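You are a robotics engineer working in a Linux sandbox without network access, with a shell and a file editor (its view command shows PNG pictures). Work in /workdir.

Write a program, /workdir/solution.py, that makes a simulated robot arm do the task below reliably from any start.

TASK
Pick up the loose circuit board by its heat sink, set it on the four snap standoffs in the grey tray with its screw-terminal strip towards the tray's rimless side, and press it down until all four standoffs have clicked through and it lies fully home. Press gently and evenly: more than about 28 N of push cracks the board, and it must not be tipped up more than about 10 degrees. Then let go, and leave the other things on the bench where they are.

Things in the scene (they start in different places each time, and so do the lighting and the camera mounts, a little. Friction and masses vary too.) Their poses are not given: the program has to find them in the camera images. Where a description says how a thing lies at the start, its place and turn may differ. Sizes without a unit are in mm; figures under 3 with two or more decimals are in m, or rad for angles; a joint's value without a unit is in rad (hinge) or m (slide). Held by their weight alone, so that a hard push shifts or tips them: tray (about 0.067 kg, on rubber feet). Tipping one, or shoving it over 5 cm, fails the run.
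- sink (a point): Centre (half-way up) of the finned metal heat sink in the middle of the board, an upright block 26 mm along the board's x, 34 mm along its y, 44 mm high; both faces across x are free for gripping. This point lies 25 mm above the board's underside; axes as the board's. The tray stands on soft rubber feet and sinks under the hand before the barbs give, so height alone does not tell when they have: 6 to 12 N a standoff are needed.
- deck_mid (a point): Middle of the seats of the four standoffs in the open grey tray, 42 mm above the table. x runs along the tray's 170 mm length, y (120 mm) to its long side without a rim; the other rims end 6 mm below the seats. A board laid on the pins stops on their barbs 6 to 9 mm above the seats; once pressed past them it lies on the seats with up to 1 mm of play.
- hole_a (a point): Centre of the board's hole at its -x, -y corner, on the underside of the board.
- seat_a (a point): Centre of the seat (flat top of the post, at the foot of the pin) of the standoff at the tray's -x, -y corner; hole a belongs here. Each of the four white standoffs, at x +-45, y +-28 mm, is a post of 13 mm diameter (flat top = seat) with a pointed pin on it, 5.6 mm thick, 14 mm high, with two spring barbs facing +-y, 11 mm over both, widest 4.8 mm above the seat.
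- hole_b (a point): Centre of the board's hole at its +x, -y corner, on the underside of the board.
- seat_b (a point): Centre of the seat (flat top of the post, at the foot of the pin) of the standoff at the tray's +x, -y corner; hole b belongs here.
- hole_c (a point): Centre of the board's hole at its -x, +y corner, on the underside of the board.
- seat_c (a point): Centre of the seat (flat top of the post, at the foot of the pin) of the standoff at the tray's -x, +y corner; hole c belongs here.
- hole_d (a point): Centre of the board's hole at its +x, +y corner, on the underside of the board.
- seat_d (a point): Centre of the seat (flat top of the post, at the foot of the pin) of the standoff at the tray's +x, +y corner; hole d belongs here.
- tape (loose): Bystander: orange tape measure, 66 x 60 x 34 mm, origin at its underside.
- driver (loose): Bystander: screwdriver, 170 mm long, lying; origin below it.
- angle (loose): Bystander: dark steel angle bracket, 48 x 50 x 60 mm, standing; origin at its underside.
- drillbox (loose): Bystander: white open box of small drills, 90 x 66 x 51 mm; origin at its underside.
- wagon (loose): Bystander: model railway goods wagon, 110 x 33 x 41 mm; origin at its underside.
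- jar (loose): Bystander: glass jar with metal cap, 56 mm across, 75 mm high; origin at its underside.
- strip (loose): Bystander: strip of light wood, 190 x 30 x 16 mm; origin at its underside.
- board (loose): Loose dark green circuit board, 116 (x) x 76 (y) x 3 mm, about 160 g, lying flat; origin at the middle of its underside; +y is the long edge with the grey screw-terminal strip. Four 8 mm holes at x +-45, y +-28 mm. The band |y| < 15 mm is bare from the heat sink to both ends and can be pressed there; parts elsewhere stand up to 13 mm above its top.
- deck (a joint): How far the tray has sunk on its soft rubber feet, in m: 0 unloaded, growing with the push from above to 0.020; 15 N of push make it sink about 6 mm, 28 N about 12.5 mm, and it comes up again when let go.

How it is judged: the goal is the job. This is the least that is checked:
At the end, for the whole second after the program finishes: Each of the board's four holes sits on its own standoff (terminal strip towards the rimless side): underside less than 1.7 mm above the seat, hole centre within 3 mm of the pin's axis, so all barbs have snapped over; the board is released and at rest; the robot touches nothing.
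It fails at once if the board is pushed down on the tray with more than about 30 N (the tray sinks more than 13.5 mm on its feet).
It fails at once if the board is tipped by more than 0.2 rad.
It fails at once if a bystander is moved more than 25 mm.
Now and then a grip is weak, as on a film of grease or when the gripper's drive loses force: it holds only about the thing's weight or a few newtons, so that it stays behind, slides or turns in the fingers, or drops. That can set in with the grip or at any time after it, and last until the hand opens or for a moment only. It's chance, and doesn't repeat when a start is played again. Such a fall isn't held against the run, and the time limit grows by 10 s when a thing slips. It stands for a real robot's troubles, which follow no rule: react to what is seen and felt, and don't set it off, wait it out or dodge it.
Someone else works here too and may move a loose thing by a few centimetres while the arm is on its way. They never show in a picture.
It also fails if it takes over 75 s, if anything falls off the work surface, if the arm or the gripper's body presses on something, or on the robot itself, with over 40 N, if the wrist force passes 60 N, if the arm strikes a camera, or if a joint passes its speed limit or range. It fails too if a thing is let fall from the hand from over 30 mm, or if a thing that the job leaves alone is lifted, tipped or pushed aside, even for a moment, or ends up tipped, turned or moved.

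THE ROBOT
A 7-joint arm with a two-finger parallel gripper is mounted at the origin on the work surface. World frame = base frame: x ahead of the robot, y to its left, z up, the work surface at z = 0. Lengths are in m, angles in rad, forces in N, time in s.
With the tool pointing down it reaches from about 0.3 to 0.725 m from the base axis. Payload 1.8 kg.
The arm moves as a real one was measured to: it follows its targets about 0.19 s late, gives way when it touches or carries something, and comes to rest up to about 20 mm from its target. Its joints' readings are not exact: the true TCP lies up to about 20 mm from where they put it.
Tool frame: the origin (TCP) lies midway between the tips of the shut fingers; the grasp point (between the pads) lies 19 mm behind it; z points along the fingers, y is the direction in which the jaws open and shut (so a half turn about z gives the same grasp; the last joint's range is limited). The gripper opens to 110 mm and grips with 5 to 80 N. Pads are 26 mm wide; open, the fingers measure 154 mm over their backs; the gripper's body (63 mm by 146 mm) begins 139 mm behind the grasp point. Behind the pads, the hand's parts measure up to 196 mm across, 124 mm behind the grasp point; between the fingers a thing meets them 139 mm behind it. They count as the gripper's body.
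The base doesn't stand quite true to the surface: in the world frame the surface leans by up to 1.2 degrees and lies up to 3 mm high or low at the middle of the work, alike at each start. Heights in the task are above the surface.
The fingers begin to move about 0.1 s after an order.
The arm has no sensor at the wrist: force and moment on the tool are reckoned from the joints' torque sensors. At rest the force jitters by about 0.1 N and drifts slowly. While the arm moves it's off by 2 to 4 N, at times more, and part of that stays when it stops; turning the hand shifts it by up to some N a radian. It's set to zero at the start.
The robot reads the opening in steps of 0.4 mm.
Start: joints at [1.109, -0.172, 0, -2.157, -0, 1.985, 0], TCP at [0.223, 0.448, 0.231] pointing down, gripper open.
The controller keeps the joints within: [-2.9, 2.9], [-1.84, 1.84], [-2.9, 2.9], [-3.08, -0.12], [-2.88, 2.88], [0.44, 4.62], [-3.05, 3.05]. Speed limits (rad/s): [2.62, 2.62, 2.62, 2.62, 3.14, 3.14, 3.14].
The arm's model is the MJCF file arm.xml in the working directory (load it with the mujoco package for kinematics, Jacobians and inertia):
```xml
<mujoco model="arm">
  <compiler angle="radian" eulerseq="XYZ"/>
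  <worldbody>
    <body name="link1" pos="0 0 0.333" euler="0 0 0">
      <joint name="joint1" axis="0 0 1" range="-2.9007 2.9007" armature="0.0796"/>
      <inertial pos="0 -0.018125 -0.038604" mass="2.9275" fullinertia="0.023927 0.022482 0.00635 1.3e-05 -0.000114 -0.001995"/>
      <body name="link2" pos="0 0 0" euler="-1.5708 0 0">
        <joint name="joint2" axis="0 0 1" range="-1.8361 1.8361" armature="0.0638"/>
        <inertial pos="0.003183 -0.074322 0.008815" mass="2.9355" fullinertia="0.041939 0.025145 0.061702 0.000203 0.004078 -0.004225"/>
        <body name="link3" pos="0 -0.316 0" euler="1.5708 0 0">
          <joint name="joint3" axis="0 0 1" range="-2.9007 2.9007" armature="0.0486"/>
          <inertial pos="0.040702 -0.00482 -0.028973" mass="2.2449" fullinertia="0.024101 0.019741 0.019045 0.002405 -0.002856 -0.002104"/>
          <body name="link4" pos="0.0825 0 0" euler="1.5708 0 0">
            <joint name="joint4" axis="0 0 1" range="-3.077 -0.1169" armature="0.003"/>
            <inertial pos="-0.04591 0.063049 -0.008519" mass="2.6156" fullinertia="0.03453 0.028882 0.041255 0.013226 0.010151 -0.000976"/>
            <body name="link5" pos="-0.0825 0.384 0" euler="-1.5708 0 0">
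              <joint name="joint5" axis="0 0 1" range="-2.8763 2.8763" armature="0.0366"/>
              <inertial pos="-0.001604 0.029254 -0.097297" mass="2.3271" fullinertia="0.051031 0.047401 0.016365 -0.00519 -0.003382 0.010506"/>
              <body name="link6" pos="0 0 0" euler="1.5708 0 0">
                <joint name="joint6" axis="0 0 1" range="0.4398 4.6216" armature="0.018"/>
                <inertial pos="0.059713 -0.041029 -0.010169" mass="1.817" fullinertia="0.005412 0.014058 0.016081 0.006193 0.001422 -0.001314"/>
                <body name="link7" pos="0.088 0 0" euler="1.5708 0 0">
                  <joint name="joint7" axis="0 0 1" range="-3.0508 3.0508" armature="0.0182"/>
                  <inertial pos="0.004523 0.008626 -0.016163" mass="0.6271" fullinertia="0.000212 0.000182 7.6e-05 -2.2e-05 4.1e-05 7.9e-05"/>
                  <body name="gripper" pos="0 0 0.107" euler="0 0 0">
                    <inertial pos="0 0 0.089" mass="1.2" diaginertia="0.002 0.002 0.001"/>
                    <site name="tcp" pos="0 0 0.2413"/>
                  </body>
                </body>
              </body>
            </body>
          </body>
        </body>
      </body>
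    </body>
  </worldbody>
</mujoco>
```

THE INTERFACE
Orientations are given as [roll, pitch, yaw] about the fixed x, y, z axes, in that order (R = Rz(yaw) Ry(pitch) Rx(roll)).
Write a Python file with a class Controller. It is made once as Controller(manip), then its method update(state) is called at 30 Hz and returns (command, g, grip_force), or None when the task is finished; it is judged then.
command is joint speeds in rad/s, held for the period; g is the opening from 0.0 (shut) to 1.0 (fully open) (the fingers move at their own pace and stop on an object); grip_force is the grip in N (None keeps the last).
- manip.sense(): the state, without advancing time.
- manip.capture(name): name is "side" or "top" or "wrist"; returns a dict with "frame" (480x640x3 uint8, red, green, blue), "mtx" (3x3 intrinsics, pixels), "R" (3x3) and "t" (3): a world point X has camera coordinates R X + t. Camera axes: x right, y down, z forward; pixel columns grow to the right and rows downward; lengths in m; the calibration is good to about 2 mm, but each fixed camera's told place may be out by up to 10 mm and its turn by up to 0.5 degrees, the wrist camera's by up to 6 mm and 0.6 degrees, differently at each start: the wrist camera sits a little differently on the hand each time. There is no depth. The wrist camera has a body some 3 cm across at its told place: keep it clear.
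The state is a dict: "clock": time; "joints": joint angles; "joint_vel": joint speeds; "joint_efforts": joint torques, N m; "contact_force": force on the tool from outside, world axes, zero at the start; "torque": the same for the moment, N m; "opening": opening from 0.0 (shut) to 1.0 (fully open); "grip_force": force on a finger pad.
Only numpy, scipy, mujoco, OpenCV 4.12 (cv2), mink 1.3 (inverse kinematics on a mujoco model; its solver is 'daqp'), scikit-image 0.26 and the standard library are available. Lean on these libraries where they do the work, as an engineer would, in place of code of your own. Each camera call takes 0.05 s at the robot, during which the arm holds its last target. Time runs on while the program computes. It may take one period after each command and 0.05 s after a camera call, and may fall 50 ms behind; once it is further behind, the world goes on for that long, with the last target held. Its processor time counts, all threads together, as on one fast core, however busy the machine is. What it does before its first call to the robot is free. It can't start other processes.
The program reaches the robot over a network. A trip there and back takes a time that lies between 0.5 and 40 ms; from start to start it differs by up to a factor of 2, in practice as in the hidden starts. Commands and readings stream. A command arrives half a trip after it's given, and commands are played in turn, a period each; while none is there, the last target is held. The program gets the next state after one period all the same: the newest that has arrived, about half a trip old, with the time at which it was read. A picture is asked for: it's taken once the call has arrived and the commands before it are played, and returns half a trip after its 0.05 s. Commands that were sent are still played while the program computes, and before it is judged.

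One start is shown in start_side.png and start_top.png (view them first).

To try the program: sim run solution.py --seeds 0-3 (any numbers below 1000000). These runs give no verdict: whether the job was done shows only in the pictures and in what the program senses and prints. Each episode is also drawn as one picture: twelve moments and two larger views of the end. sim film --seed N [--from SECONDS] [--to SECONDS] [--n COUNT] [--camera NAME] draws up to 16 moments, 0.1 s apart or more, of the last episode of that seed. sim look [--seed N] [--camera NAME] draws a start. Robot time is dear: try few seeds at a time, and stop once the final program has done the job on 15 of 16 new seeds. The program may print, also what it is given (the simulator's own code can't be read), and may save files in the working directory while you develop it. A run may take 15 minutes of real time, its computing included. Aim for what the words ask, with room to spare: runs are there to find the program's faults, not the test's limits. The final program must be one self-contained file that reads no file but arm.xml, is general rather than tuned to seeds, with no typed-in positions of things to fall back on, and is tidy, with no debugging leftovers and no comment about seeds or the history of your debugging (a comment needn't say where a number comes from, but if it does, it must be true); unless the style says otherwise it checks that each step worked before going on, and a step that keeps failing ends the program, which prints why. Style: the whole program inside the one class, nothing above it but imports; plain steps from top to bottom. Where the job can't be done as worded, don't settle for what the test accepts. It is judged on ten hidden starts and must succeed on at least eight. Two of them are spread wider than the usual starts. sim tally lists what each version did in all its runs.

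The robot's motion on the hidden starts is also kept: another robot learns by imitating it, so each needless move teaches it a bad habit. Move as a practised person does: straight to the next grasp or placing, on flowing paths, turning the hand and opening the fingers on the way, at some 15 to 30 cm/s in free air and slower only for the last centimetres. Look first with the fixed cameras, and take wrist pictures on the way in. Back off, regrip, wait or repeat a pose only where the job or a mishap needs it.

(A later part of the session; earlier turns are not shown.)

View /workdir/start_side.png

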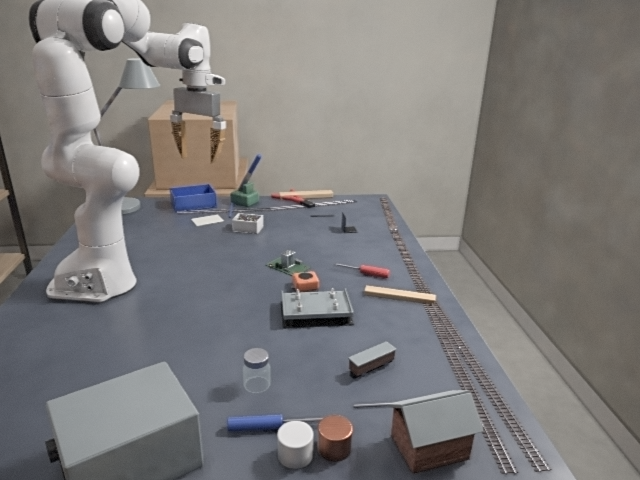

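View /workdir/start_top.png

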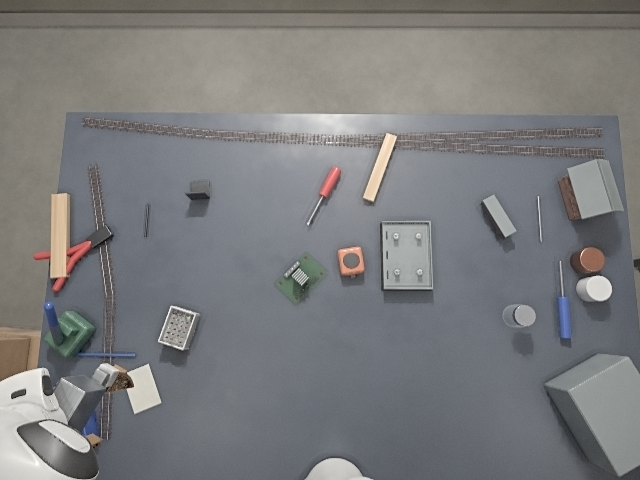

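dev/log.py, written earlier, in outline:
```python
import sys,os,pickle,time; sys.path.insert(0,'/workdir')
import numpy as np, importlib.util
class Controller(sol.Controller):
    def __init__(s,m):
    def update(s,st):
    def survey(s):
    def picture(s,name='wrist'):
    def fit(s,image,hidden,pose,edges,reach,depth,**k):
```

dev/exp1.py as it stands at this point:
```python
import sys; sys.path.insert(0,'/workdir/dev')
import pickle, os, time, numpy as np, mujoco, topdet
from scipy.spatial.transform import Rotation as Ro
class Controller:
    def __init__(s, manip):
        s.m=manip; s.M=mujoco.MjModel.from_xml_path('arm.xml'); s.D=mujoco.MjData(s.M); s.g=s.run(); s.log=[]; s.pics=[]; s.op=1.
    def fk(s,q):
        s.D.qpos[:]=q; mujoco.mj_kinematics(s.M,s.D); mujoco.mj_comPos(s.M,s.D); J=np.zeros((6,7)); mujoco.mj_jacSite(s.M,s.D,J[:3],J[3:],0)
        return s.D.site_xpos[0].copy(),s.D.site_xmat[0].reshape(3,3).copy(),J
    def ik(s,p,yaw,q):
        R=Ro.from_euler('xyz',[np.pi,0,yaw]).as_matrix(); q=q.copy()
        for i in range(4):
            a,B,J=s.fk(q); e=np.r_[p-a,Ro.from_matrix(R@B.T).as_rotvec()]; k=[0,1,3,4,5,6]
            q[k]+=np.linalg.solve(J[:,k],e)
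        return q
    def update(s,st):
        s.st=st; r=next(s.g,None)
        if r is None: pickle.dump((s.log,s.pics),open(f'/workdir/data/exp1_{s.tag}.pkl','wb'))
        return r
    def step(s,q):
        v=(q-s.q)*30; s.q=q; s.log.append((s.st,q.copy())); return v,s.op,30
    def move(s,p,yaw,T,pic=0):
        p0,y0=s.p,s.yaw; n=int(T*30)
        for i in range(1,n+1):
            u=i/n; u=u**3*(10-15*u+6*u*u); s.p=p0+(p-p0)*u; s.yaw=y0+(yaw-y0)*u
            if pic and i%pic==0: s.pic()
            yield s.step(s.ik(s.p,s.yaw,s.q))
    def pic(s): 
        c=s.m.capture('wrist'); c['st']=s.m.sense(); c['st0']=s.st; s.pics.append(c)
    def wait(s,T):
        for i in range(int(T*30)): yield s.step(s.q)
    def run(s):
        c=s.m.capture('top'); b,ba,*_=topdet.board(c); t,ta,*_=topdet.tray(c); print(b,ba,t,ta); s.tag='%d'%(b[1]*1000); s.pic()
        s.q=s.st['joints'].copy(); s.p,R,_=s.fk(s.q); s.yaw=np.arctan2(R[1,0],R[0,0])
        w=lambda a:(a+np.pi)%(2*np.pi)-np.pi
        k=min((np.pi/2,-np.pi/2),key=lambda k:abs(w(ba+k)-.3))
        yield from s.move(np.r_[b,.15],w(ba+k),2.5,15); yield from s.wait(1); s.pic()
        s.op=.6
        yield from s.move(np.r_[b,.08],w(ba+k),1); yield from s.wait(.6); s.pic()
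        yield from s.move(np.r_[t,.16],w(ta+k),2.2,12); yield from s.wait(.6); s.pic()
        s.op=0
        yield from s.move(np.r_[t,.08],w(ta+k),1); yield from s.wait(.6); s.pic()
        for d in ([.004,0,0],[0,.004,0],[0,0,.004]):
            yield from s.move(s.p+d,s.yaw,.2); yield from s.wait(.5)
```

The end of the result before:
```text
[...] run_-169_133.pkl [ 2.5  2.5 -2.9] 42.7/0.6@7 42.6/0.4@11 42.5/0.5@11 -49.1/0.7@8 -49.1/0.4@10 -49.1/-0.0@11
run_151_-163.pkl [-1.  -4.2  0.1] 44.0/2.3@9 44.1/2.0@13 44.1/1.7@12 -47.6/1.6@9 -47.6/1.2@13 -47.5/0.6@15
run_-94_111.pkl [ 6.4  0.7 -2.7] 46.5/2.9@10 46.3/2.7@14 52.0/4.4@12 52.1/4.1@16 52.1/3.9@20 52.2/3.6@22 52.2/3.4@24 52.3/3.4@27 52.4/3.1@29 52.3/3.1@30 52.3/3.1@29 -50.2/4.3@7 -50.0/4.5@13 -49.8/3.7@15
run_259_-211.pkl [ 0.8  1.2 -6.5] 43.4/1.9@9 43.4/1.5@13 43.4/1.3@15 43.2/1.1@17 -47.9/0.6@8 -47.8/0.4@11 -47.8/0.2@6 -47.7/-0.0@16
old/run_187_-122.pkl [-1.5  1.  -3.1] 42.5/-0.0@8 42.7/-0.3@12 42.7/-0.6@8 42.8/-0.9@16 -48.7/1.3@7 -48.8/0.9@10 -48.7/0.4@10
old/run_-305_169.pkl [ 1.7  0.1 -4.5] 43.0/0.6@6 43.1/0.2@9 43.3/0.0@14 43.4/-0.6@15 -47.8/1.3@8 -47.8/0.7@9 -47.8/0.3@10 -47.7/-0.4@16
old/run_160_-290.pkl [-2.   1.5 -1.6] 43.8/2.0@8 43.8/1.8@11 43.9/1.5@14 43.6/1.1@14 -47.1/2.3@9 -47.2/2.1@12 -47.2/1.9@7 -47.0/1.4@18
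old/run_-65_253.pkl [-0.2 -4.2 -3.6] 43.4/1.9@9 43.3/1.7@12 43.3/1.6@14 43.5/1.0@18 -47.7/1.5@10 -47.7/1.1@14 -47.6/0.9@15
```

```bash
cd /workdir; python dev/show.py 102_-100 f 3.5 7.4 | grep board | cut -c1-130; python dev/show.py 102_-100 l 3.6 8.5 3 | cut -d']' -f1,5 | awk '{printf "%s:%s/%s ",$1,$(NF-4),$(NF-2)}'; python - <<'E'
import pickle,cv2,numpy as np
L,P,F,M,M0=pickle.load(open('data/run_102_-100.pkl','rb'))
I=[cv2.resize(P[i]['frame'][230:430,360:520,::-1],None,fx=3,fy=3,interpolation=cv2.INTER_CUBIC) for i in (19,20,21,22,23,31,37,39)]
cv2.imwrite('/tmp/a.png',np.vstack([np.hstack(I[:4]),np.hstack(I[4:])]))
E
```

View /tmp/a.png

```text
6 3.63 board 0.008 97 97 [ 517.4   90.6    3.8    1.3    1.1 -129.7] in hand [  -1.7   -0.4   17.8 -179.7   -0.1]
7 3.95 board 0.004 100 100 [ 517.1   91.2    3.7    1.5    1.1 -129.8] in hand [  -1.4    0.3   11.4 -179.7   -0.1]
8 4.47 board 0.004 101 101 [ 516.1   92.4   19.2    0.7    1.4 -129.9] in hand [ -1.5   0.4  13.4 179.6  -0.4]
9 4.82 board 0.004 101 101 [ 517.9   90.9   73.3    1.5    1.2 -129.3] in hand [  -1.7    0.4   14.2 -179.8   -0.1]
10 5.17 board 0.004 101 101 [ 523.5   64.3   86.3    1.3    0.8 -115. ] in hand [  -1.7    0.3   14.3 -179.8    0.1]
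11 5.52 board 0.004 99 101 [536.3  20.7  86.8   0.6   0.6 -91.1] in hand [ -1.7   0.3  14.4 180.    0. ]
12 5.86 board 0.004 98 101 [548.5 -15.5  86.9   0.3   1.  -68.6] in hand [  -1.8    0.2   14.5 -179.9   -0.4]
13 6.21 board 0.004 97 101 [565.  -67.9  88.2   0.6   0.3 -44.5] in hand [  -1.8    0.2   14.8 -179.3   -0.6]
14 6.56 board 0.004 94 101 [ 575.7 -111.2   86.1    1.    -0.6  -25.7] in hand [  -1.6    0.1   15.  -178.6   -0.2]
15 6.91 board 0.004 93 101 [ 580.1 -122.3   66.3   -0.    -1.9  -21.6] in hand [  -1.6    0.1   15.1 -178.6    0.5]
16 7.27 board 0.004 93 101 [ 580.9 -123.2   61.4   -0.2   -1.7  -21.6] in hand [  -1.6    0.1   15.  -178.5    0.7]
3.63:66.1/0 3.73:66.1/0 3.83:40.1/0 3.98:23.8/50 4.08:23.8/50 4.18:25.3/15 4.28:23.5/50 4.38:23.5/50 4.53:23.5/50 4.63:23.5/50 4.73:23.5/50 4.88:23.5/50 4.98:23.5/50 5.08:23.5/50 5.23:23.5/50 5.33:23.5/50 5.43:23.5/50 5.64:23.5/50 5.74:23.5/50 5.89:23.5/50 5.99:23.5/50 6.09:23.5/50 6.24:23.5/50 6.34:23.5/50 6.44:23.5/50 6.59:23.5/50 6.69:23.5/50 6.79:23.5/50 6.94:23.5/50 7.04:23.5/50 7.14:23.5/50 7.30:23.5/50 7.40:23.5/50 7.50:23.5/50 7.60:23.5/50 7.70:23.5/50 7.80:23.5/50 7.90:23.5/50 8.00:23.5/50 8.15:23.5/50 8.25:37.9/0 8.35:75.5/0 8.50:108.0/0
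```

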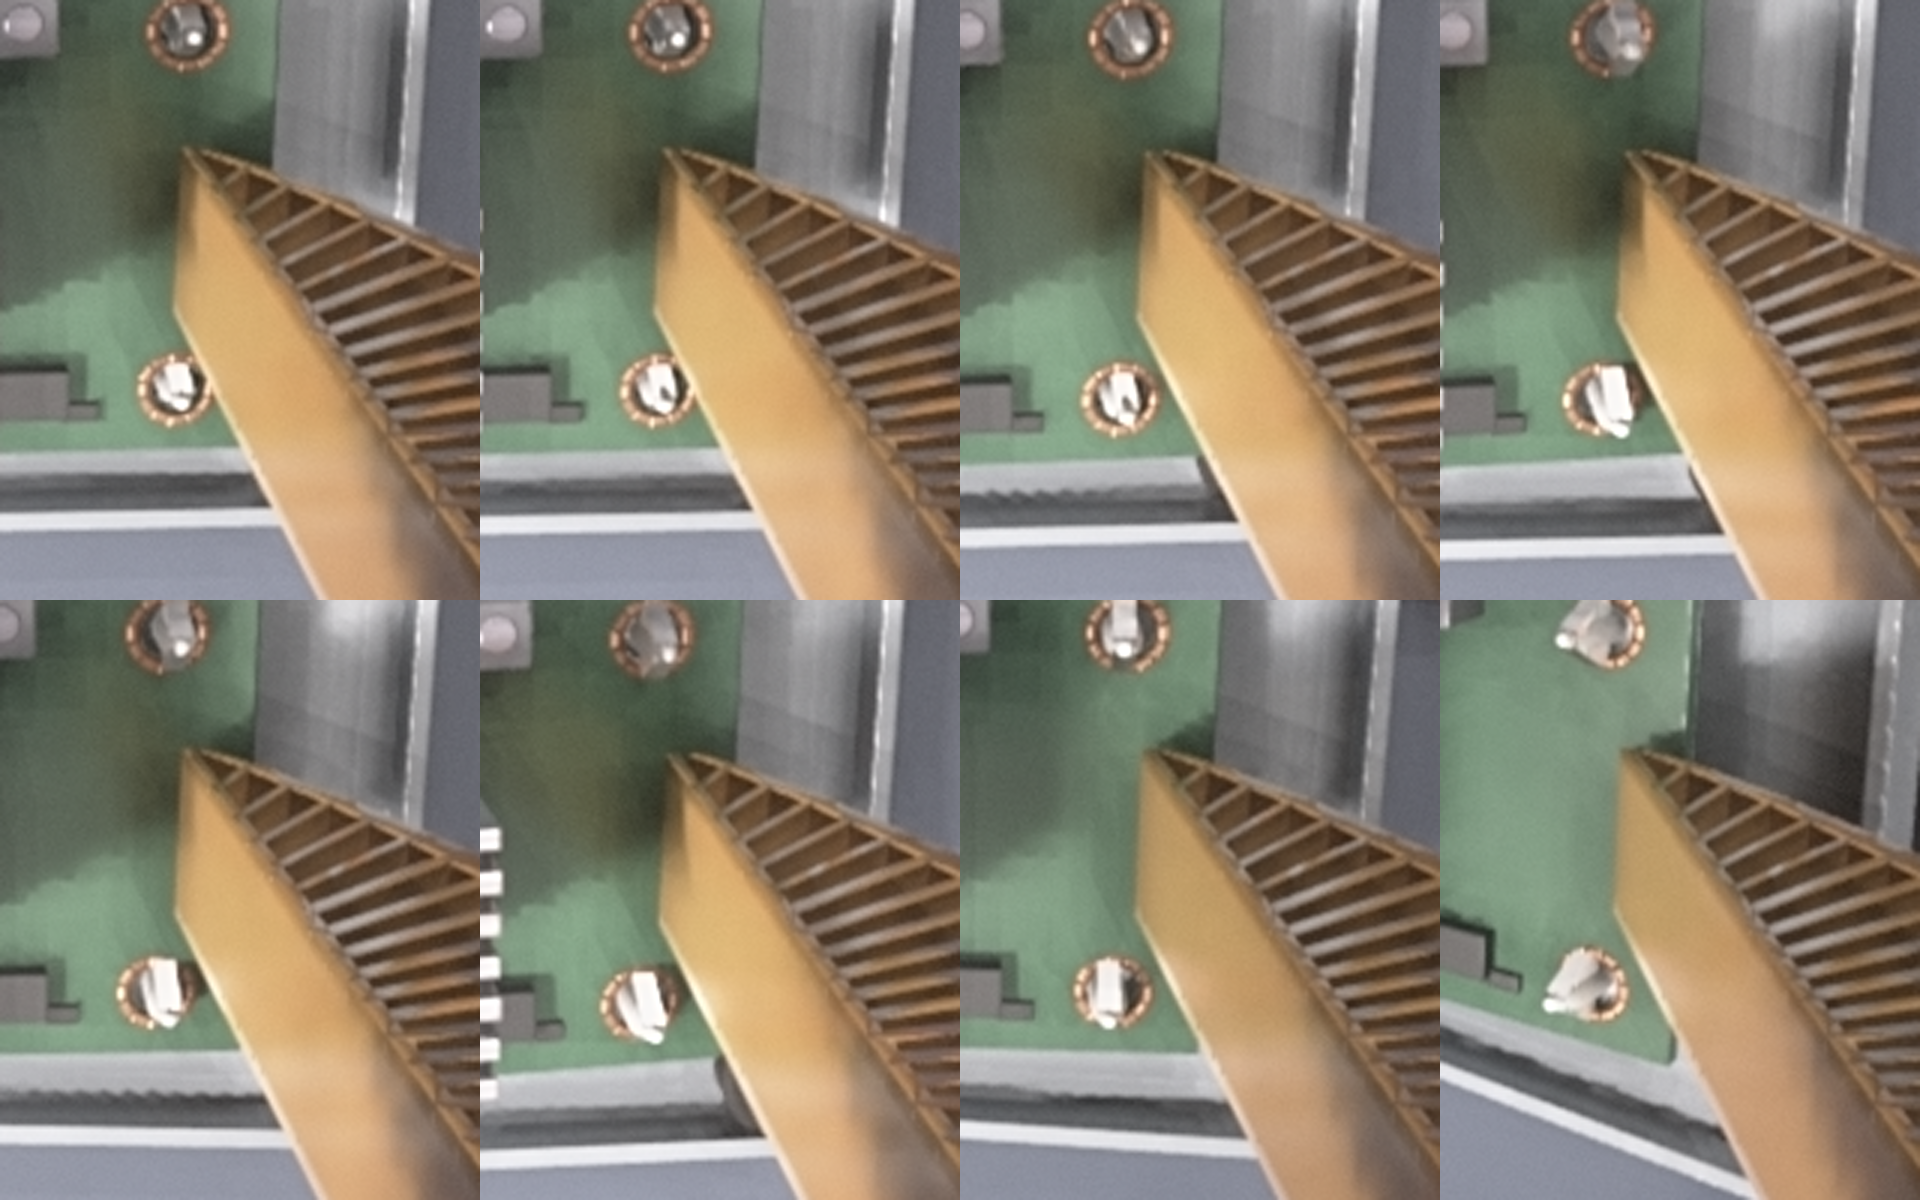

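```bash
cd /workdir; cp solution.py dev/v2sol.py; cat > dev/rock.py <<'E'
import sys; sys.path.insert(0,'/workdir/dev')
import log, numpy as np
from numpy.linalg import inv
class Controller(log.Controller):
    def release(s):
        return True
        yield
    def press_home(s):
        s.grip=80; rest=s.tray; held=s.held; unloaded=s.load()-0; M0=s.state['torque'].copy(); print('unl',unloaded)
        def at(h,a): return s.vector(rest@s.frame((0,0,h),(0,a,0))@inv(held))
        prev=at(.007,0); s.push=.01
        for h,a,T in ((.0035,.12,1.6),(0,-.05,1.8)):
            s.add_stroke(at(h,a)-prev,T); prev=at(h,a); end=s.now+T+.2
            while s.now<end:
                f=s.load(2)-unloaded; more=np.clip(3*(17-f),-25,20)*s.PERIOD; s.push+=more; s.goal[2]-=more/2000
                if s.picture_due(.2):
                    v=yield from s.look(); ok=s.see_held(v),s.see_tray(v,s.held); s.board=v['hand']@s.held
                    X=inv(rest)@v['hand']; d=inv(held)@s.held
                    print('%.2f'%s.now,ok,(s.hole_heights()*1e3).round(1),'sunk %.1f F %.1f push %.1f'%((rest-s.tray)[2,3]*1e3,f,s.push),'hand %.3f'%-np.arcsin(-(X@inv(held))[2,0]),'wind %.3f'%d[0,2],(d[:3,3]*1e3).round(1),'M',(rest[:3,:3].T@(s.state['torque']-M0)).round(2),'tray',((inv(rest)@s.tray)[:2,3]*1e3).round(1),'%.3f'%(inv(rest)@s.tray)[0,2])
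                yield
        s.move(s.pose(at(0,0)),.7); t=s.now+.75
        while s.now<t: s.push=max(0,s.push-50*s.PERIOD); yield
        s.opening=.8; yield from s.wait(.25); s.rise_to(rest[2,3]+.1,1.1); yield from s.wait(.3); yield from s.inspect(); print(s.hole_heights()*1e3); yield from s.wait(1)
E
mv data/run_* data/old; sim run dev/rock.py --seeds 4-5 | sed 's/np.True_/T/g'
```

```text
seed 4: ran (15.63 s, 0.38 s of it while the program computed)
  peaks (forces smoothed over 0.04 s; joint_speed as a share of its limit): {'wrist_N': 16.13, 'joint_speed': 0.6}
  printed:
    unl -1.5802360731804719
    8.36 (True, True) [6.5 6.3 6.9 7.1] sunk 0.1 F 2.4 push 5.3 hand 0.017 wind -0.000 [-0. -0.  0.] M [-0.38  0.52  0.02] tray [-0.1  0.1] -0.002
    8.68 (True, True) [6.5 4.3 5.2 7.3] sunk 2.6 F 7.9 push 10.0 hand -0.001 wind 0.001 [ 0. -0.  0.] M [-0.8   0.47 -0.02] tray [-0.4 -0.2] -0.005
    8.99 (True, True) [ 4.3 -0.8  0.4  5.5] sunk 5.8 F 15.5 push 13.6 hand -0.040 wind -0.008 [0.1 0.2 0.1] M [-1.01  0.9   0.01] tray [-0.7 -0.6] -0.007
    9.28 (True, True) [ 6.6 -0.6  0.6  7.8] sunk 7.2 F 17.7 push 13.9 hand -0.071 wind -0.014 [0.1 0.3 0.2] M [-0.88  1.08 -0.11] tray [-0.7 -1.1] -0.005
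    9.59 (True, True) [ 8.7 -0.8  0.3  9.9] sunk 7.5 F 19.0 push 13.0 hand -0.097 wind -0.018 [0.1 0.3 0.3] M [-1.19  1.08 -0.09] tray [-0.8 -1.6] -0.009
    9.88 (True, True) [ 9.  -0.6  0.4 10.1] sunk 7.1 F 16.9 push 12.8 hand -0.100 wind -0.019 [0.1 0.3 0.4] M [-1.11  0.8  -0.01] tray [-0.8 -1.7] -0.009
    10.19 (True, True) [ 9.  -0.8  0.3 10.1] sunk 7.1 F 16.9 push 12.8 hand -0.100 wind -0.018 [0.1 0.3 0.3] M [-0.99  1.   -0.04] tray [-0.8 -1.7] -0.010
    10.51 (True, True) [ 7.4 -0.7  0.4  8.5] sunk 6.9 F 17.0 push 12.6 hand -0.082 wind -0.021 [0.1 0.3 0.4] M [-1.4   1.18 -0.12] tray [-0.8 -1.2] -0.011
    10.82 (True, True) [ 4.  -0.1  1.2  5.3] sunk 6.8 F 15.3 push 13.2 hand -0.040 wind -0.015 [-0.   0.4  0.3] M [-1.17  1.34 -0.1 ] tray [-0.6 -0.5] -0.003
    11.11 (True, True) [ 0.6 -0.3  1.1  2. ] sunk 6.2 F 16.3 push 13.2 hand -0.004 wind -0.016 [-0.   0.4  0.4] M [-1.02  1.25 -0.06] tray [-0.6  0.2] -0.005
    11.43 (True, True) [-3.  -0.1  1.6 -1.4] sunk 6.1 F 16.9 push 13.4 hand 0.044 wind -0.010 [-0.2  0.6  0.6] M [-0.42  1.6  -0.06] tray [-0.7  1.2] -0.004
    11.72 (True, True) [-3.5  0.8  2.6 -1.6] sunk 6.3 F 16.1 push 13.4 hand 0.064 wind -0.001 [-0.3  0.7  0.5] M [-0.27  1.35  0.02] tray [-0.6  1.7] -0.000
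    [-0.92149091 -0.47502158  0.77641666  0.32994733]
    Done: the board lies home on all four standoffs.
    log 102_-100
seed 5: ran (17.65 s, 0.37 s of it while the program computed)
  peaks (forces smoothed over 0.04 s; joint_speed as a share of its limit): {'wrist_N': 21.45, 'joint_speed': 0.29}
  printed:
    The board slipped as it was lifted: gripping again.
    unl 1.5521032521089444
    10.38 (True, True) [8.5 9.5 8.7 7.7] sunk 0.0 F -0.8 push 4.7 hand -0.070 wind -0.008 [-0.  -0.   1.5] M [-0.06  0.01  0.02] tray [-0.  0.] 0.000
    10.70 (True, True) [8.3 9.4 8.5 7.4] sunk 2.1 F 4.1 push 9.3 hand -0.088 wind -0.026 [ 0.4 -0.3  5. ] M [-0.34  0.78  0.11] tray [-0.2 -0.2] 0.003
    10.98 (True, True) [7.6 7.6 7.  7. ] sunk 4.5 F 10.5 push 13.3 hand -0.122 wind -0.047 [ 1.2 -0.6  5.6] M [-0.16  1.54 -0.07] tray [-0.4 -0.7] 0.003
    11.30 (True, True) [7.3 6.2 6.2 7.2] sunk 7.5 F 13.4 push 16.5 hand -0.163 wind -0.077 [ 2.2 -0.7  5.9] M [0.05 1.5  0.  ] tray [-0.6 -1.4] 0.002
    11.62 (True, True) [6.7 3.2 2.7 6.2] sunk 9.4 F 16.5 push 18.5 hand -0.192 wind -0.082 [ 1.6 -1.2  7. ] M [-0.03  2.01 -0.09] tray [-0.8 -1.8] 0.000
    11.90 (True, True) [6.6 3.6 3.  6. ] sunk 10.3 F 20.2 push 16.6 hand -0.195 wind -0.090 [ 1.6 -1.4  7.3] M [-0.33  3.16  0.02] tray [-0.9 -1.8] -0.000
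    12.22 (True, True) [6.7 4.  3.3 6. ] sunk 10.1 F 19.8 push 14.5 hand -0.194 wind -0.093 [ 1.5 -1.6  7.5] M [-0.07  2.92 -0.07] tray [-0.8 -1.7] -0.001
    12.50 (True, True) [6.8 4.5 3.6 5.8] sunk 7.0 F 13.5 push 15.6 hand -0.179 wind -0.081 [ 1.3 -2.9  7. ] M [-0.18  1.54  0.03] tray [-0.7 -1.6] 0.000
    12.82 (True, True) [6.3 6.3 4.7 4.6] sunk 7.9 F 16.0 push 16.5 hand -0.134 wind -0.063 [ 0.1 -3.1  7.8] M [-0.37  2.65 -0.07] tray [-0.7 -0.7] -0.001
    13.13 (True, True) [5.3 7.2 4.8 2.9] sunk 7.7 F 15.7 push 17.0 hand -0.088 wind -0.038 [-0.7 -3.1  7.8] M [-0.04  1.63  0.22] tray [-0.8  0.2] -0.001
    13.45 (True, True) [4.1 7.6 4.6 1.1] sunk 7.9 F 16.0 push 17.6 hand -0.042 wind -0.009 [-1.7 -2.3  7.5] M [0.12 1.6  0.12] tray [-0.8  1.1] 0.001
    13.73 (True, True) [4.  7.4 4.1 0.6] sunk 7.7 F 16.6 push 18.2 hand -0.018 wind 0.017 [-2.2 -1.9  7.2] M [0.39 1.52 0.05] tray [-0.9  1.6] 0.002
    [5.61811304 0.77458573 0.76410109 5.6076284 ]
    Done: the board lies home on all four standoffs.
    log -94_111
seed 4 drawn, picture: /workdir/pics/film_43_4.png
seed 5 drawn, picture: /workdir/pics/film_43_5.png
2 run
```

```bash
cd /workdir; python dev/show.py -94_111 f 3.5 11 | grep board | cut -c1-130; python dev/show.py -94_111 l 4.2 11.4 3 | cut -c1-170;  python dev/show.py -94_111 p 4.3 12 2
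```

View /tmp/a.png

```text
5 3.58 board 0.008 148 148 [ 518.9 -112.6   -1.6   -0.3   -1.6  -22.8] in hand [ -9.4  15.3 104.2 179.8   1.9]
6 3.93 board 0.008 111 111 [ 518.7 -111.    -2.1    0.    -1.7  -22.6] in hand [  -1.9   -2.4   72.  -179.9    0.9]
7 4.29 board 0.008 97 99 [ 518.5 -108.4   -2.4    0.3   -1.2  -22.5] in hand [   1.5   -1.2   19.7 -179.5   -0.1]
8 4.61 board 0.004 96 102 [ 520.3 -108.7   -2.1    0.3   -1.6  -22.7] in hand [   1.7    0.6   10.7 -179.7    0.1]
9 5.09 board 0.004 103 103 [ 520.9 -109.3   -2.    -0.1   -1.8  -23.1] in hand [  1.    0.6  25.3 179.8   0.4]
10 5.67 board 0.016 115 115 [ 522.4 -111.4   -2.    -0.    -1.5  -23.3] in hand [ -0.5   0.9  67.  179.9  -0.1]
11 6.03 board 0.008 115 115 [ 522.2 -110.9   -2.    -0.3   -1.8  -23.2] in hand [  0.2   2.8  56.7 179.6   0.5]
12 6.38 board 0.008 96 98 [ 522.  -109.3   -2.2    0.1   -1.8  -23.1] in hand [   0.9    0.    18.4 -180.     0.4]
13 6.69 board 0.004 91 101 [ 522.6 -109.    -2.    -0.2   -1.8  -23.2] in hand [  0.3   0.6  10.3 179.8   0.3]
14 7.17 board 0.004 91 101 [ 523.1 -108.8   12.5   -0.7   -2.7  -23.1] in hand [  0.4   0.6   9.4 179.3   0.9]
15 7.53 board 0.004 89 101 [ 524.1 -106.5   66.1   -1.3   -2.4  -22.8] in hand [  0.2   0.5  10.3 178.8   0.6]
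16 7.88 board 0.004 88 101 [520.  -52.7  85.7  -0.8  -2.2 -19.8] in hand [  0.2   0.5  10.6 179.    0.4]
17 8.22 board 0.004 80 101 [509.   38.3  88.7  -0.2  -1.7 -14.8] in hand [  0.3   0.6  10.5 178.7   0.4]
18 8.57 board 0.004 75 101 [498.1  97.8  87.6   0.   -1.6 -11.5] in hand [  0.1   0.5  10.7 178.7   0.7]
19 8.93 board 0.004 81 101 [494.8 102.7  63.8  -0.3  -1.8 -11. ] in hand [  0.1   0.6  10.2 178.5   1. ]
20 9.28 board 0.004 81 101 [498.8 101.7  62.6  -0.2  -2.2 -11.5] in hand [  0.1   0.5  10.2 178.4   1.3]
21 10.09 board 0.004 78 101 [498.1 102.9  51.6  -0.4  -1.6 -11.5] in hand [ -0.2   1.   11.1 177.8   2. ]
22 10.38 board 0.004 77 101 [498.  102.9  51.9  -0.9  -1.9 -11.4] in hand [ -0.2   0.9   9.5 177.3   2.4]
23 10.70 board 0.004 75 99 [498.2 102.6  49.7  -1.1  -1.9 -11.3] in hand [ -0.4   1.2   6.  177.    3.4]
24 10.98 board 0.004 74 99 [498.2 101.9  46.2  -0.9  -1.2 -11.2] in hand [ -0.6   2.    5.4 177.3   4.6]
4.33 ['bring_board', 'close'] [ 518.6 -109.9   11.9] e [ 0.1  1.5 -0.5] F [ 1.4 -0.8 -0.1] push 0.0 op 66.1 g 0 cpu 0
4.42 ['bring_board', 'close'] [ 518.5 -109.9    8.7] e [ 0.2  1.  -0.7] F [ 2.4 -1.4  1.1] push 0.0 op 61.1 g 0 cpu 0
4.53 ['bring_board', 'close'] [ 518.6 -109.9    8.5] e [ 0.3  0.8 -0.4] F [-0.3  0.1  4.3] push 0.0 op 27.5 g 3 cpu 1
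4.67 ['lift', 'wait'] [ 518.8 -109.9    8.7] e [ 0.5 -0.8 -0.1] F [ 2.  -2.2  2.7] push 0.0 op 23.8 g 50 cpu 1
4.78 ['lift', 'wait'] [ 518.8 -109.8    8.7] e [ 0.6 -1.3 -0. ] F [ 2.  -2.2  0.7] push 0.0 op 25.3 g 13 cpu 0
4.88 ['lift', 'wait'] [ 519.  -109.5   10.3] e [ 0.7 -1.1  0.5] F [ 0.5 -1.9 -1.2] push 0.0 op 25.7 g 8 cpu 0
4.97 ['lift', 'wait'] [ 519.1 -109.5   16.4] e [ 0.8 -1.1  1.2] F [-0.2 -0.3 -2. ] push 0.0 op 25.3 g 8 cpu 1
5.12 ['lift', 'put_back'] [ 520.1 -109.8   34.8] e [ 1.8 -1.4 -3.2] F [ 0.7 -1.  -2.3] push 0.0 op 24.9 g 8 cpu 1
5.22 ['let_go', 'wait'] [ 520.5 -109.9   51.1] e [  2.3  -1.5 -14.6] F [ 0.6 -1.2  2.3] push 0.0 op 16.3 g 0 cpu 0
5.33 ['let_go', 'wait'] [ 521.5 -110.2   61.4] e [ 3.2 -1.8 -4.3] F [ 1.5 -1.2 -0. ] push 0.0 op 1.8 g 0 cpu 0
5.42 ['let_go', 'wait'] [ 522.7 -110.5   65.1] e [ 4.4 -2.   1.3] F [ 1.1 -1.  -1.3] push 0.0 op 27.8 g 0 cpu 0
5.53 ['let_go', 'wait'] [ 521.5 -110.2   66.7] e [ 3.2 -1.8  2.9] F [ 1.3 -2.9 -0.4] push 0.0 op 59.6 g 0 cpu 0
5.67 ['bring_board', 'reach'] [ 519.  -109.7   64.2] e [ 0.8 -1.3  0.4] F [ 0.9 -2.3 -1.3] push 0.0 op 65.8 g 0 cpu 19
5.78 ['bring_board', 'reach'] [ 518.7 -109.6   63.9] e [ 0.4 -1.2  0.2] F [ 2.5 -2.3  0.5] push 0.0 op 66.1 g 0 cpu 0
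5.88 ['bring_board', 'reach'] [ 518.2 -109.5   61.8] e [-0.1 -1.1 -0.2] F [ 0.7 -0.6  2.2] push 0.0 op 66.1 g 0 cpu 2
6.03 ['bring_board', 'reach'] [ 518.5 -109.5   49.4] e [-0.5 -0.7 -1.7] F [ 0.4 -0.2  0.6] push 0.0 op 66.1 g 0 cpu 6
6.12 ['bring_board', 'reach'] [ 518.9 -109.5   37. ] e [-0.9 -0.1 -1.7] F [ 0.6 -0.5 -0.4] push 0.0 op 66.1 g 0 cpu 2
6.22 ['bring_board', 'reach'] [ 519.9 -109.7   25.2] e [-0.9  0.5 -0.4] F [ 0.3 -1.1  0.6] push 0.0 op 66.1 g 0 cpu 0
6.38 ['bring_board', 'close'] [ 521.6 -109.9   12.9] e [-0.1  0.9  0.6] F [ 1.  -1.7  0.7] push 0.0 op 66.1 g 0 cpu 9
6.47 ['bring_board', 'close'] [ 521.7 -109.8    8.9] e [-0.1  0.9 -0.4] F [1.8 0.2 0.1] push 0.0 op 66.1 g 0 cpu 1
6.58 ['bring_board', 'close'] [ 521.5 -109.4    8.2] e [-0.3  1.2 -0.8] F [ 2.  -0.5  0.8] push 0.0 op 40.1 g 0 cpu 0
6.72 ['lift', 'wait'] [ 521.9 -108.7    8.3] e [ 0.1  1.2 -0.6] F [ 2.2 -2.1  1.3] push 0.0 op 23.8 g 50 cpu 0
6.83 ['lift', 'wait'] [ 521.9 -108.7    8.4] e [ 0.2  0.6 -0.5] F [ 2.5 -2.2  0.2] push 0.0 op 23.8 g 50 cpu 0
6.92 ['lift', 'wait'] [ 522.4 -108.8    9.3] e [ 0.7  0.4 -0. ] F [ 1.5 -1.5 -2.2] push 0.0 op 23.8 g 50 cpu 0
7.03 ['lift', 'wait'] [ 523.3 -109.    13.3] e [1.6 0.2 0.3] F [ 0.2 -1.5 -3.6] push 0.0 op 23.8 g 50 cpu 0
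7.17 ['bring_board', 'carry'] [ 521.9 -108.9   28.2] e [ 0.2  0.3 -0.1] F [ 0.1 -1.7 -2.6] push 0.0 op 23.8 g 50 cpu 10
7.28 ['bring_board', 'carry'] [ 522.8 -109.2   44.4] e [ 1.1 -0.1 -0. ] F [-0.2 -2.8 -1.9] push 0.0 op 23.8 g 50 cpu 0
7.38 ['bring_board', 'carry'] [ 523.5 -109.2   61.4] e [ 1.8 -0.2 -0.6] F [ 2.5 -2.4 -2.7] push 0.0 op 23.8 g 50 cpu 0
7.53 ['bring_board', 'carry'] [ 523.1 -103.1   82.5] e [ 2.   0.9 -0.6] F [ 0.2 -2.8 -0.6] push 0.0 op 23.8 g 50 cpu 7
7.62 ['bring_board', 'carry'] [522.9 -92.4  91.5] e [2.9 1.5 0.6] F [ 0.7 -2.8 -0.9] push 0.0 op 23.8 g 50 cpu 1
7.72 ['bring_board', 'carry'] [521.7 -75.9  95.4] e [3.4 1.7 1.3] F [ 1.  -3.  -1.4] push 0.0 op 23.8 g 50 cpu 0
7.88 ['bring_board', 'carry'] [517.5 -39.6  96.3] e [2.8 3.6 0.4] F [ 0.7 -0.9 -0.4] push 0.0 op 23.8 g 50 cpu 6
7.97 ['bring_board', 'carry'] [514.1 -13.1  96.5] e [ 2.1  4.4 -0.7] F [ 1.4 -1.4 -2.4] push 0.0 op 23.8 g 50 cpu 2
8.07 ['bring_board', 'carry'] [511.   12.2  97.6] e [ 1.8  3.7 -1. ] F [-0.  -0.4 -0.6] push 0.0 op 23.8 g 50 cpu 0
8.22 ['bring_board', 'carry'] [506.7  50.6 100. ] e [ 1.5  3.8 -0.3] F [ 0.8 -2.  -1.1] push 0.0 op 23.8 g 50 cpu 17
8.32 ['bring_board', 'carry'] [503.7  72.7 101.2] e [ 0.9  3.5 -0.1] F [ 0.7 -0.  -0. ] push 0.0 op 23.8 g 50 cpu 1
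8.43 ['bring_board', 'carry'] [500.9  88.3 101. ] e [-0.   2.1 -0.9] F [-0.5 -0.5 -0.9] push 0.0 op 23.8 g 50 cpu 0
8.57 ['bring_board', 'carry'] [495.9  99.9  95.4] e [-2.   1.  -2.4] F [ 0.3  0.4 -0.9] push 0.0 op 23.8 g 50 cpu 14
8.68 ['bring_board', 'carry'] [494.2 101.7  87.3] e [-2.5  1.2 -2.8] F [ 1.1 -1.1 -1.2] push 0.0 op 23.8 g 50 cpu 0
8.78 ['bring_board', 'carry'] [493.7 102.3  79.4] e [-2.9  1.8 -1.9] F [-1.  -1.1 -1.3] push 0.0 op 23.8 g 50 cpu 1
8.93 ['bring_board', 'carry'] [494.2 102.3  72.2] e [-3.3  1.1  0.2] F [ 0.2 -1.4 -1.8] push 0.0 op 23.8 g 50 cpu 17
9.03 ['bring_board', 'carry'] [494.4 101.1  70.1] e [-3.6 -0.6 -2.3] F [-0.8 -1.  -1.6] push 0.0 op 23.8 g 50 cpu 1
9.12 ['bring_board', 'carry'] [495.9 100.6  70.8] e [-2.3 -1.2 -2. ] F [ 1.3  0.9 -1. ] push 0.0 op 23.8 g 50 cpu 2
9.28 ['bring_board', 'set_down'] [498.4 101.9  73.5] e [ 0.2 -0.6  0.5] F [ 1.  -1.2  0.8] push 0.0 op 23.8 g 50 cpu 16
9.38 ['bring_board', 'set_down'] [498.4 102.5  73.7] e [ 0.2 -0.4  0.8] F [ 0.2 -2.1  0.5] push 0.0 op 23.8 g 50 cpu 0
9.47 ['bring_board', 'set_down'] [497.7 102.7  72.2] e [-0.5 -0.3 -0.6] F [ 0.  -1.6 -0.2] push 0.0 op 24.9 g 17 cpu 1
9.57 ['bring_board', 'set_down'] [496.3 102.7  69.2] e [-1.9 -0.3 -2.3] F [ 0.4 -1.6 -1.1] push 0.0 op 25.3 g 16 cpu 0
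9.68 ['bring_board', 'set_down'] [496.8 103.1  66.4] e [-1.5  0.1 -2. ] F [ 1.1 -0.9  0.5] push 0.0 op 24.9 g 16 cpu 0
9.78 ['bring_board', 'set_down'] [497.4 103.   64.9] e [-1.   0.   0.4] F [ 0.2 -0.8  2.3] push 0.0 op 25.3 g 16 cpu 0
9.88 ['bring_board', 'set_down'] [497.2 103.   64. ] e [-1.1  0.   2.4] F [ 0.3 -0.5  2.2] push 0.0 op 25.3 g 16 cpu 1
9.97 ['bring_board', 'set_down'] [497.2 103.   63.3] e [-1.2  0.   2.7] F [ 1.  -0.9  1.3] push 0.0 op 24.9 g 16 cpu 1
10.12 ['job', 'press_home'] [497.2 103.   62.2] e [-1.2  0.   2.3] F [ 1.3 -1.3  0.4] push 1.3 op 25.3 g 16 cpu 0
10.22 ['job', 'press_home'] [497.3 103.   62. ] e [-1.1 -0.   3.1] F [ 1.2 -1.1  0.6] push 3.3 op 25.3 g 16 cpu 1
10.38 ['job', 'press_home'] [497.2 103.   60.6] e [-1.2  0.1  2.4] F [ 1.3 -1.5  1.9] push 4.7 op 25.3 g 16 cpu 14
10.47 ['job', 'press_home'] [497.3 103.2  58. ] e [-1.2  0.3  0.9] F [-0.5 -0.2  4.3] push 6.7 op 25.3 g 17 cpu 0
10.57 ['job', 'press_home'] [497.2 103.1  56.4] e [-1.3  0.2  0.5] F [-0.9 -1.3  5.1] push 8.7 op 25.3 g 16 cpu 0
10.73 ['job', 'press_home'] [497.  102.8  54.4] e [-1.6 -0.1 -0.4] F [-1.3 -2.6  9.7] push 10.0 op 25.3 g 17 cpu 0
10.83 ['job', 'press_home'] [496.9 102.7  52.9] e [-1.9 -0.1 -0.7] F [-2.6 -0.3 11.9] push 12.0 op 25.7 g 17 cpu 0
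10.98 ['job', 'press_home'] [496.5 102.6  50.9] e [-2.5 -0.3 -1.5] F [-3. -1. 13.] push 13.3 op 26.0 g 17 cpu 12
11.08 ['job', 'press_home'] [496.3 102.5  49.3] e [-2.8 -0.3 -2. ] F [-2.3 -1.7 14.1] push 14.8 op 26.7 g 17 cpu 0
11.18 ['job', 'press_home'] [496.1 102.4  48.5] e [-3.2 -0.4 -1.7] F [-2.9 -1.8 14.1] push 16.1 op 27.1 g 17 cpu 0
11.33 ['job', 'press_home'] [495.7 102.3  47. ] e [-3.8 -0.4 -2.5] F [-2.4 -2.2 16.5] push 16.7 op 27.5 g 17 cpu 0
```

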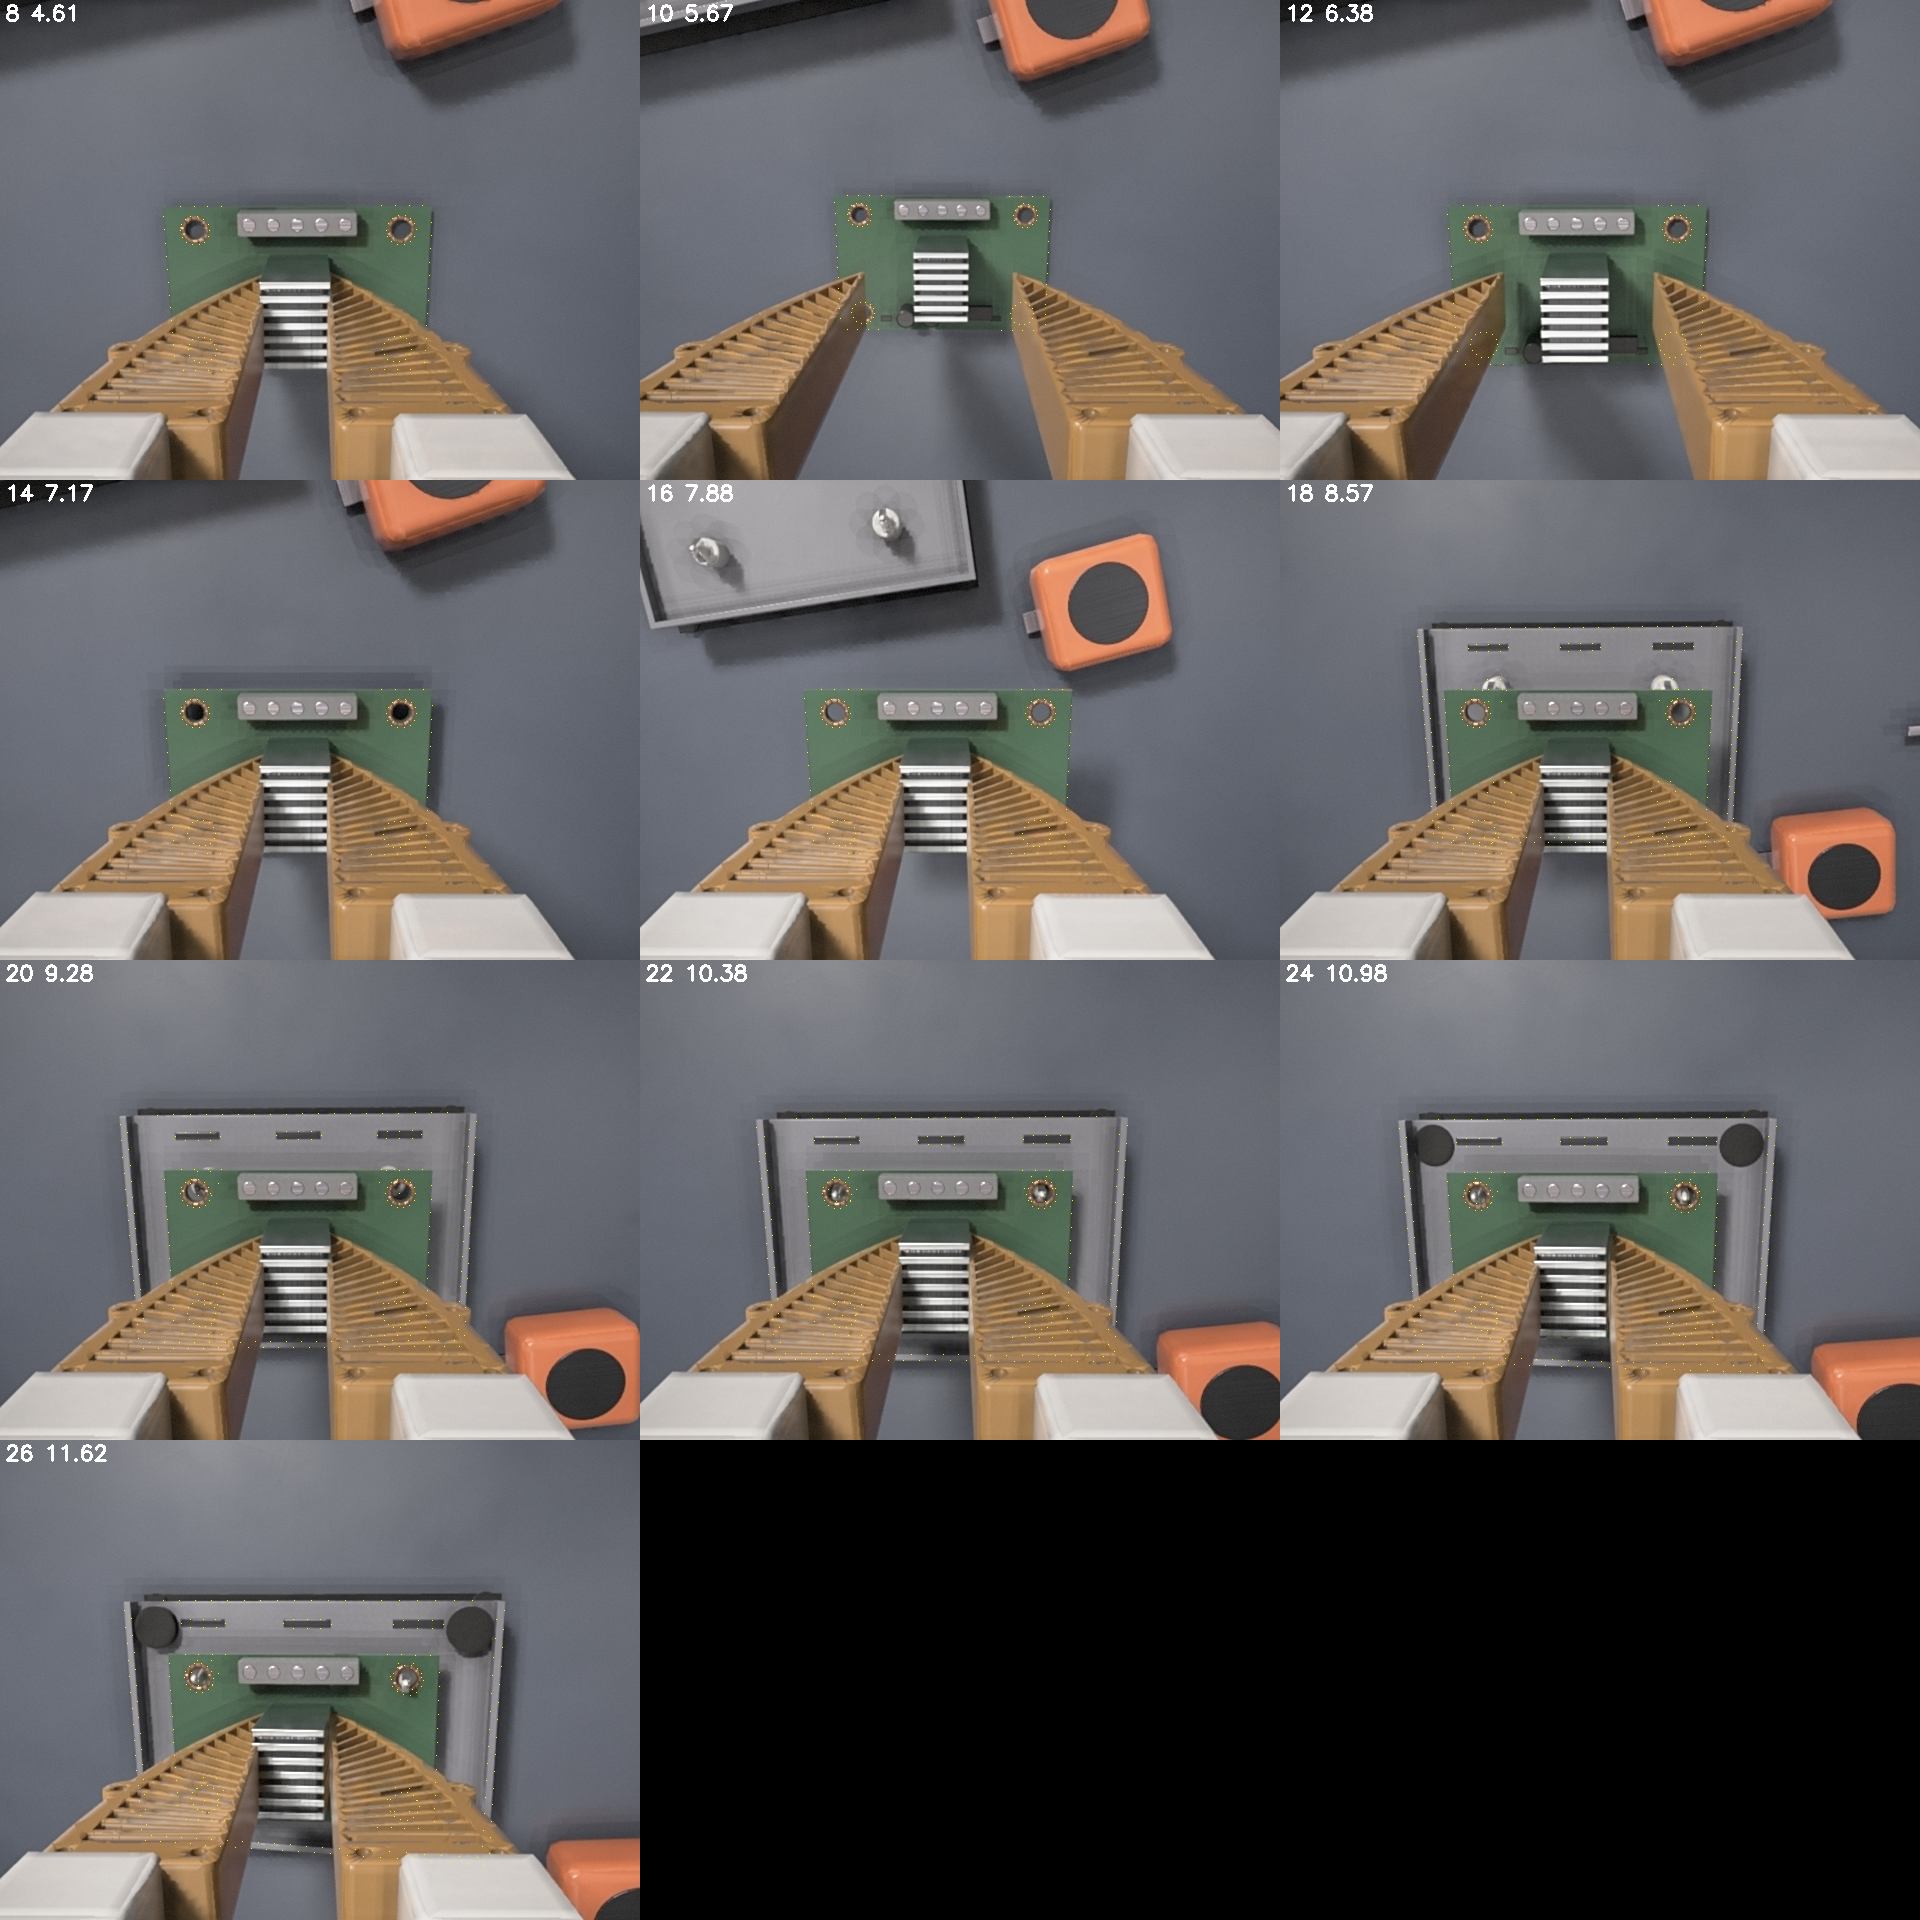

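```bash
cd /workdir; cat > dev/b2.py <<'E'
import sys,glob,pickle,time,cv2; sys.path[:0]=['.','dev']
import numpy as np,solution; from numpy.linalg import inv
from multiprocessing import Pool
np.set_printoptions(precision=2,suppress=True,linewidth=200)
def mk(kind):
    def f(view):
        r,g,b=(c.astype(np.float32) for c in cv2.split(view['frame']))
        if kind==0: x=(g-np.maximum(r,b))/(g+20)
        if kind==1: x=(g-np.maximum(r,b))/(cv2.blur(g,(25,25))+20)
        if kind==2: x=(g-(r+b)/2)/(cv2.blur(g,(25,25))+20)
        if kind==3: x=(g-r)/(cv2.blur(g,(25,25))+20)
        if kind==4: x=(g-.7*r-.3*b)/120
        return cv2.GaussianBlur(x,(0,0),.8)
    return f
def go(f):
    L,P,F,M,M0=pickle.load(open(f,'rb')); c=solution.Controller(None); c.mount,c.told_mount,c.K=M,M0,P[1]['K']; Q=[]; of=c.fit
    def fit(*a,**k): x=of(*a,**k); Q.append(x[1]/x[2]); return x
    c.fit=fit; out=[]
    if any(l['st']['grip_force']<30 for l in L if 'carry' in l['step']): return None
    for kind in range(5):
        c.greenness=mk(kind); X=[]; Q.clear()
        for i,k,reach,g,T,good,seen,E in F[1:]:
            l=[l for l in L if l['st']['clock']==P[i]['t']]
            if k=='board' and l and 'carry' in l[0]['step']:
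                T=c.fit_board(P[i],inv(P[i]['camera'])@T,.004)
                if T is not None: T=inv(P[i]['hand'])@T; X.append(np.r_[T[:3,3]*1e3,np.degrees(T[:2,2])])
        out.append(np.r_[np.std(X,0),np.mean(X,0)[2:],np.mean(Q),np.min(Q)])
    return out
with Pool(4) as p: R=np.array([r for r in p.map(go,glob.glob('data/old/run_*')) if r]); print(len(R)); print(R.mean(0)); print(R[:,:,-1].min(0))
E
OMP_NUM_THREADS=1 python dev/b2.py
```

```text
12
[[ 0.1   0.07  0.5   0.63  0.63 11.27  0.15 -0.14  0.94  0.88]
 [ 0.07  0.07  0.24  0.41  0.48 11.7   0.12  0.04  0.87  0.81]
 [ 0.07  0.07  0.23  0.37  0.48 11.71  0.14 -0.    0.81  0.77]
 [ 0.06  0.07  0.26  0.42  0.5  11.71  0.11  0.05  0.87  0.82]
 [ 0.06  0.06  0.2   0.34  0.4  11.73  0.12  0.03  0.85  0.81]]
[0.78 0.76 0.74 0.76 0.77]
```

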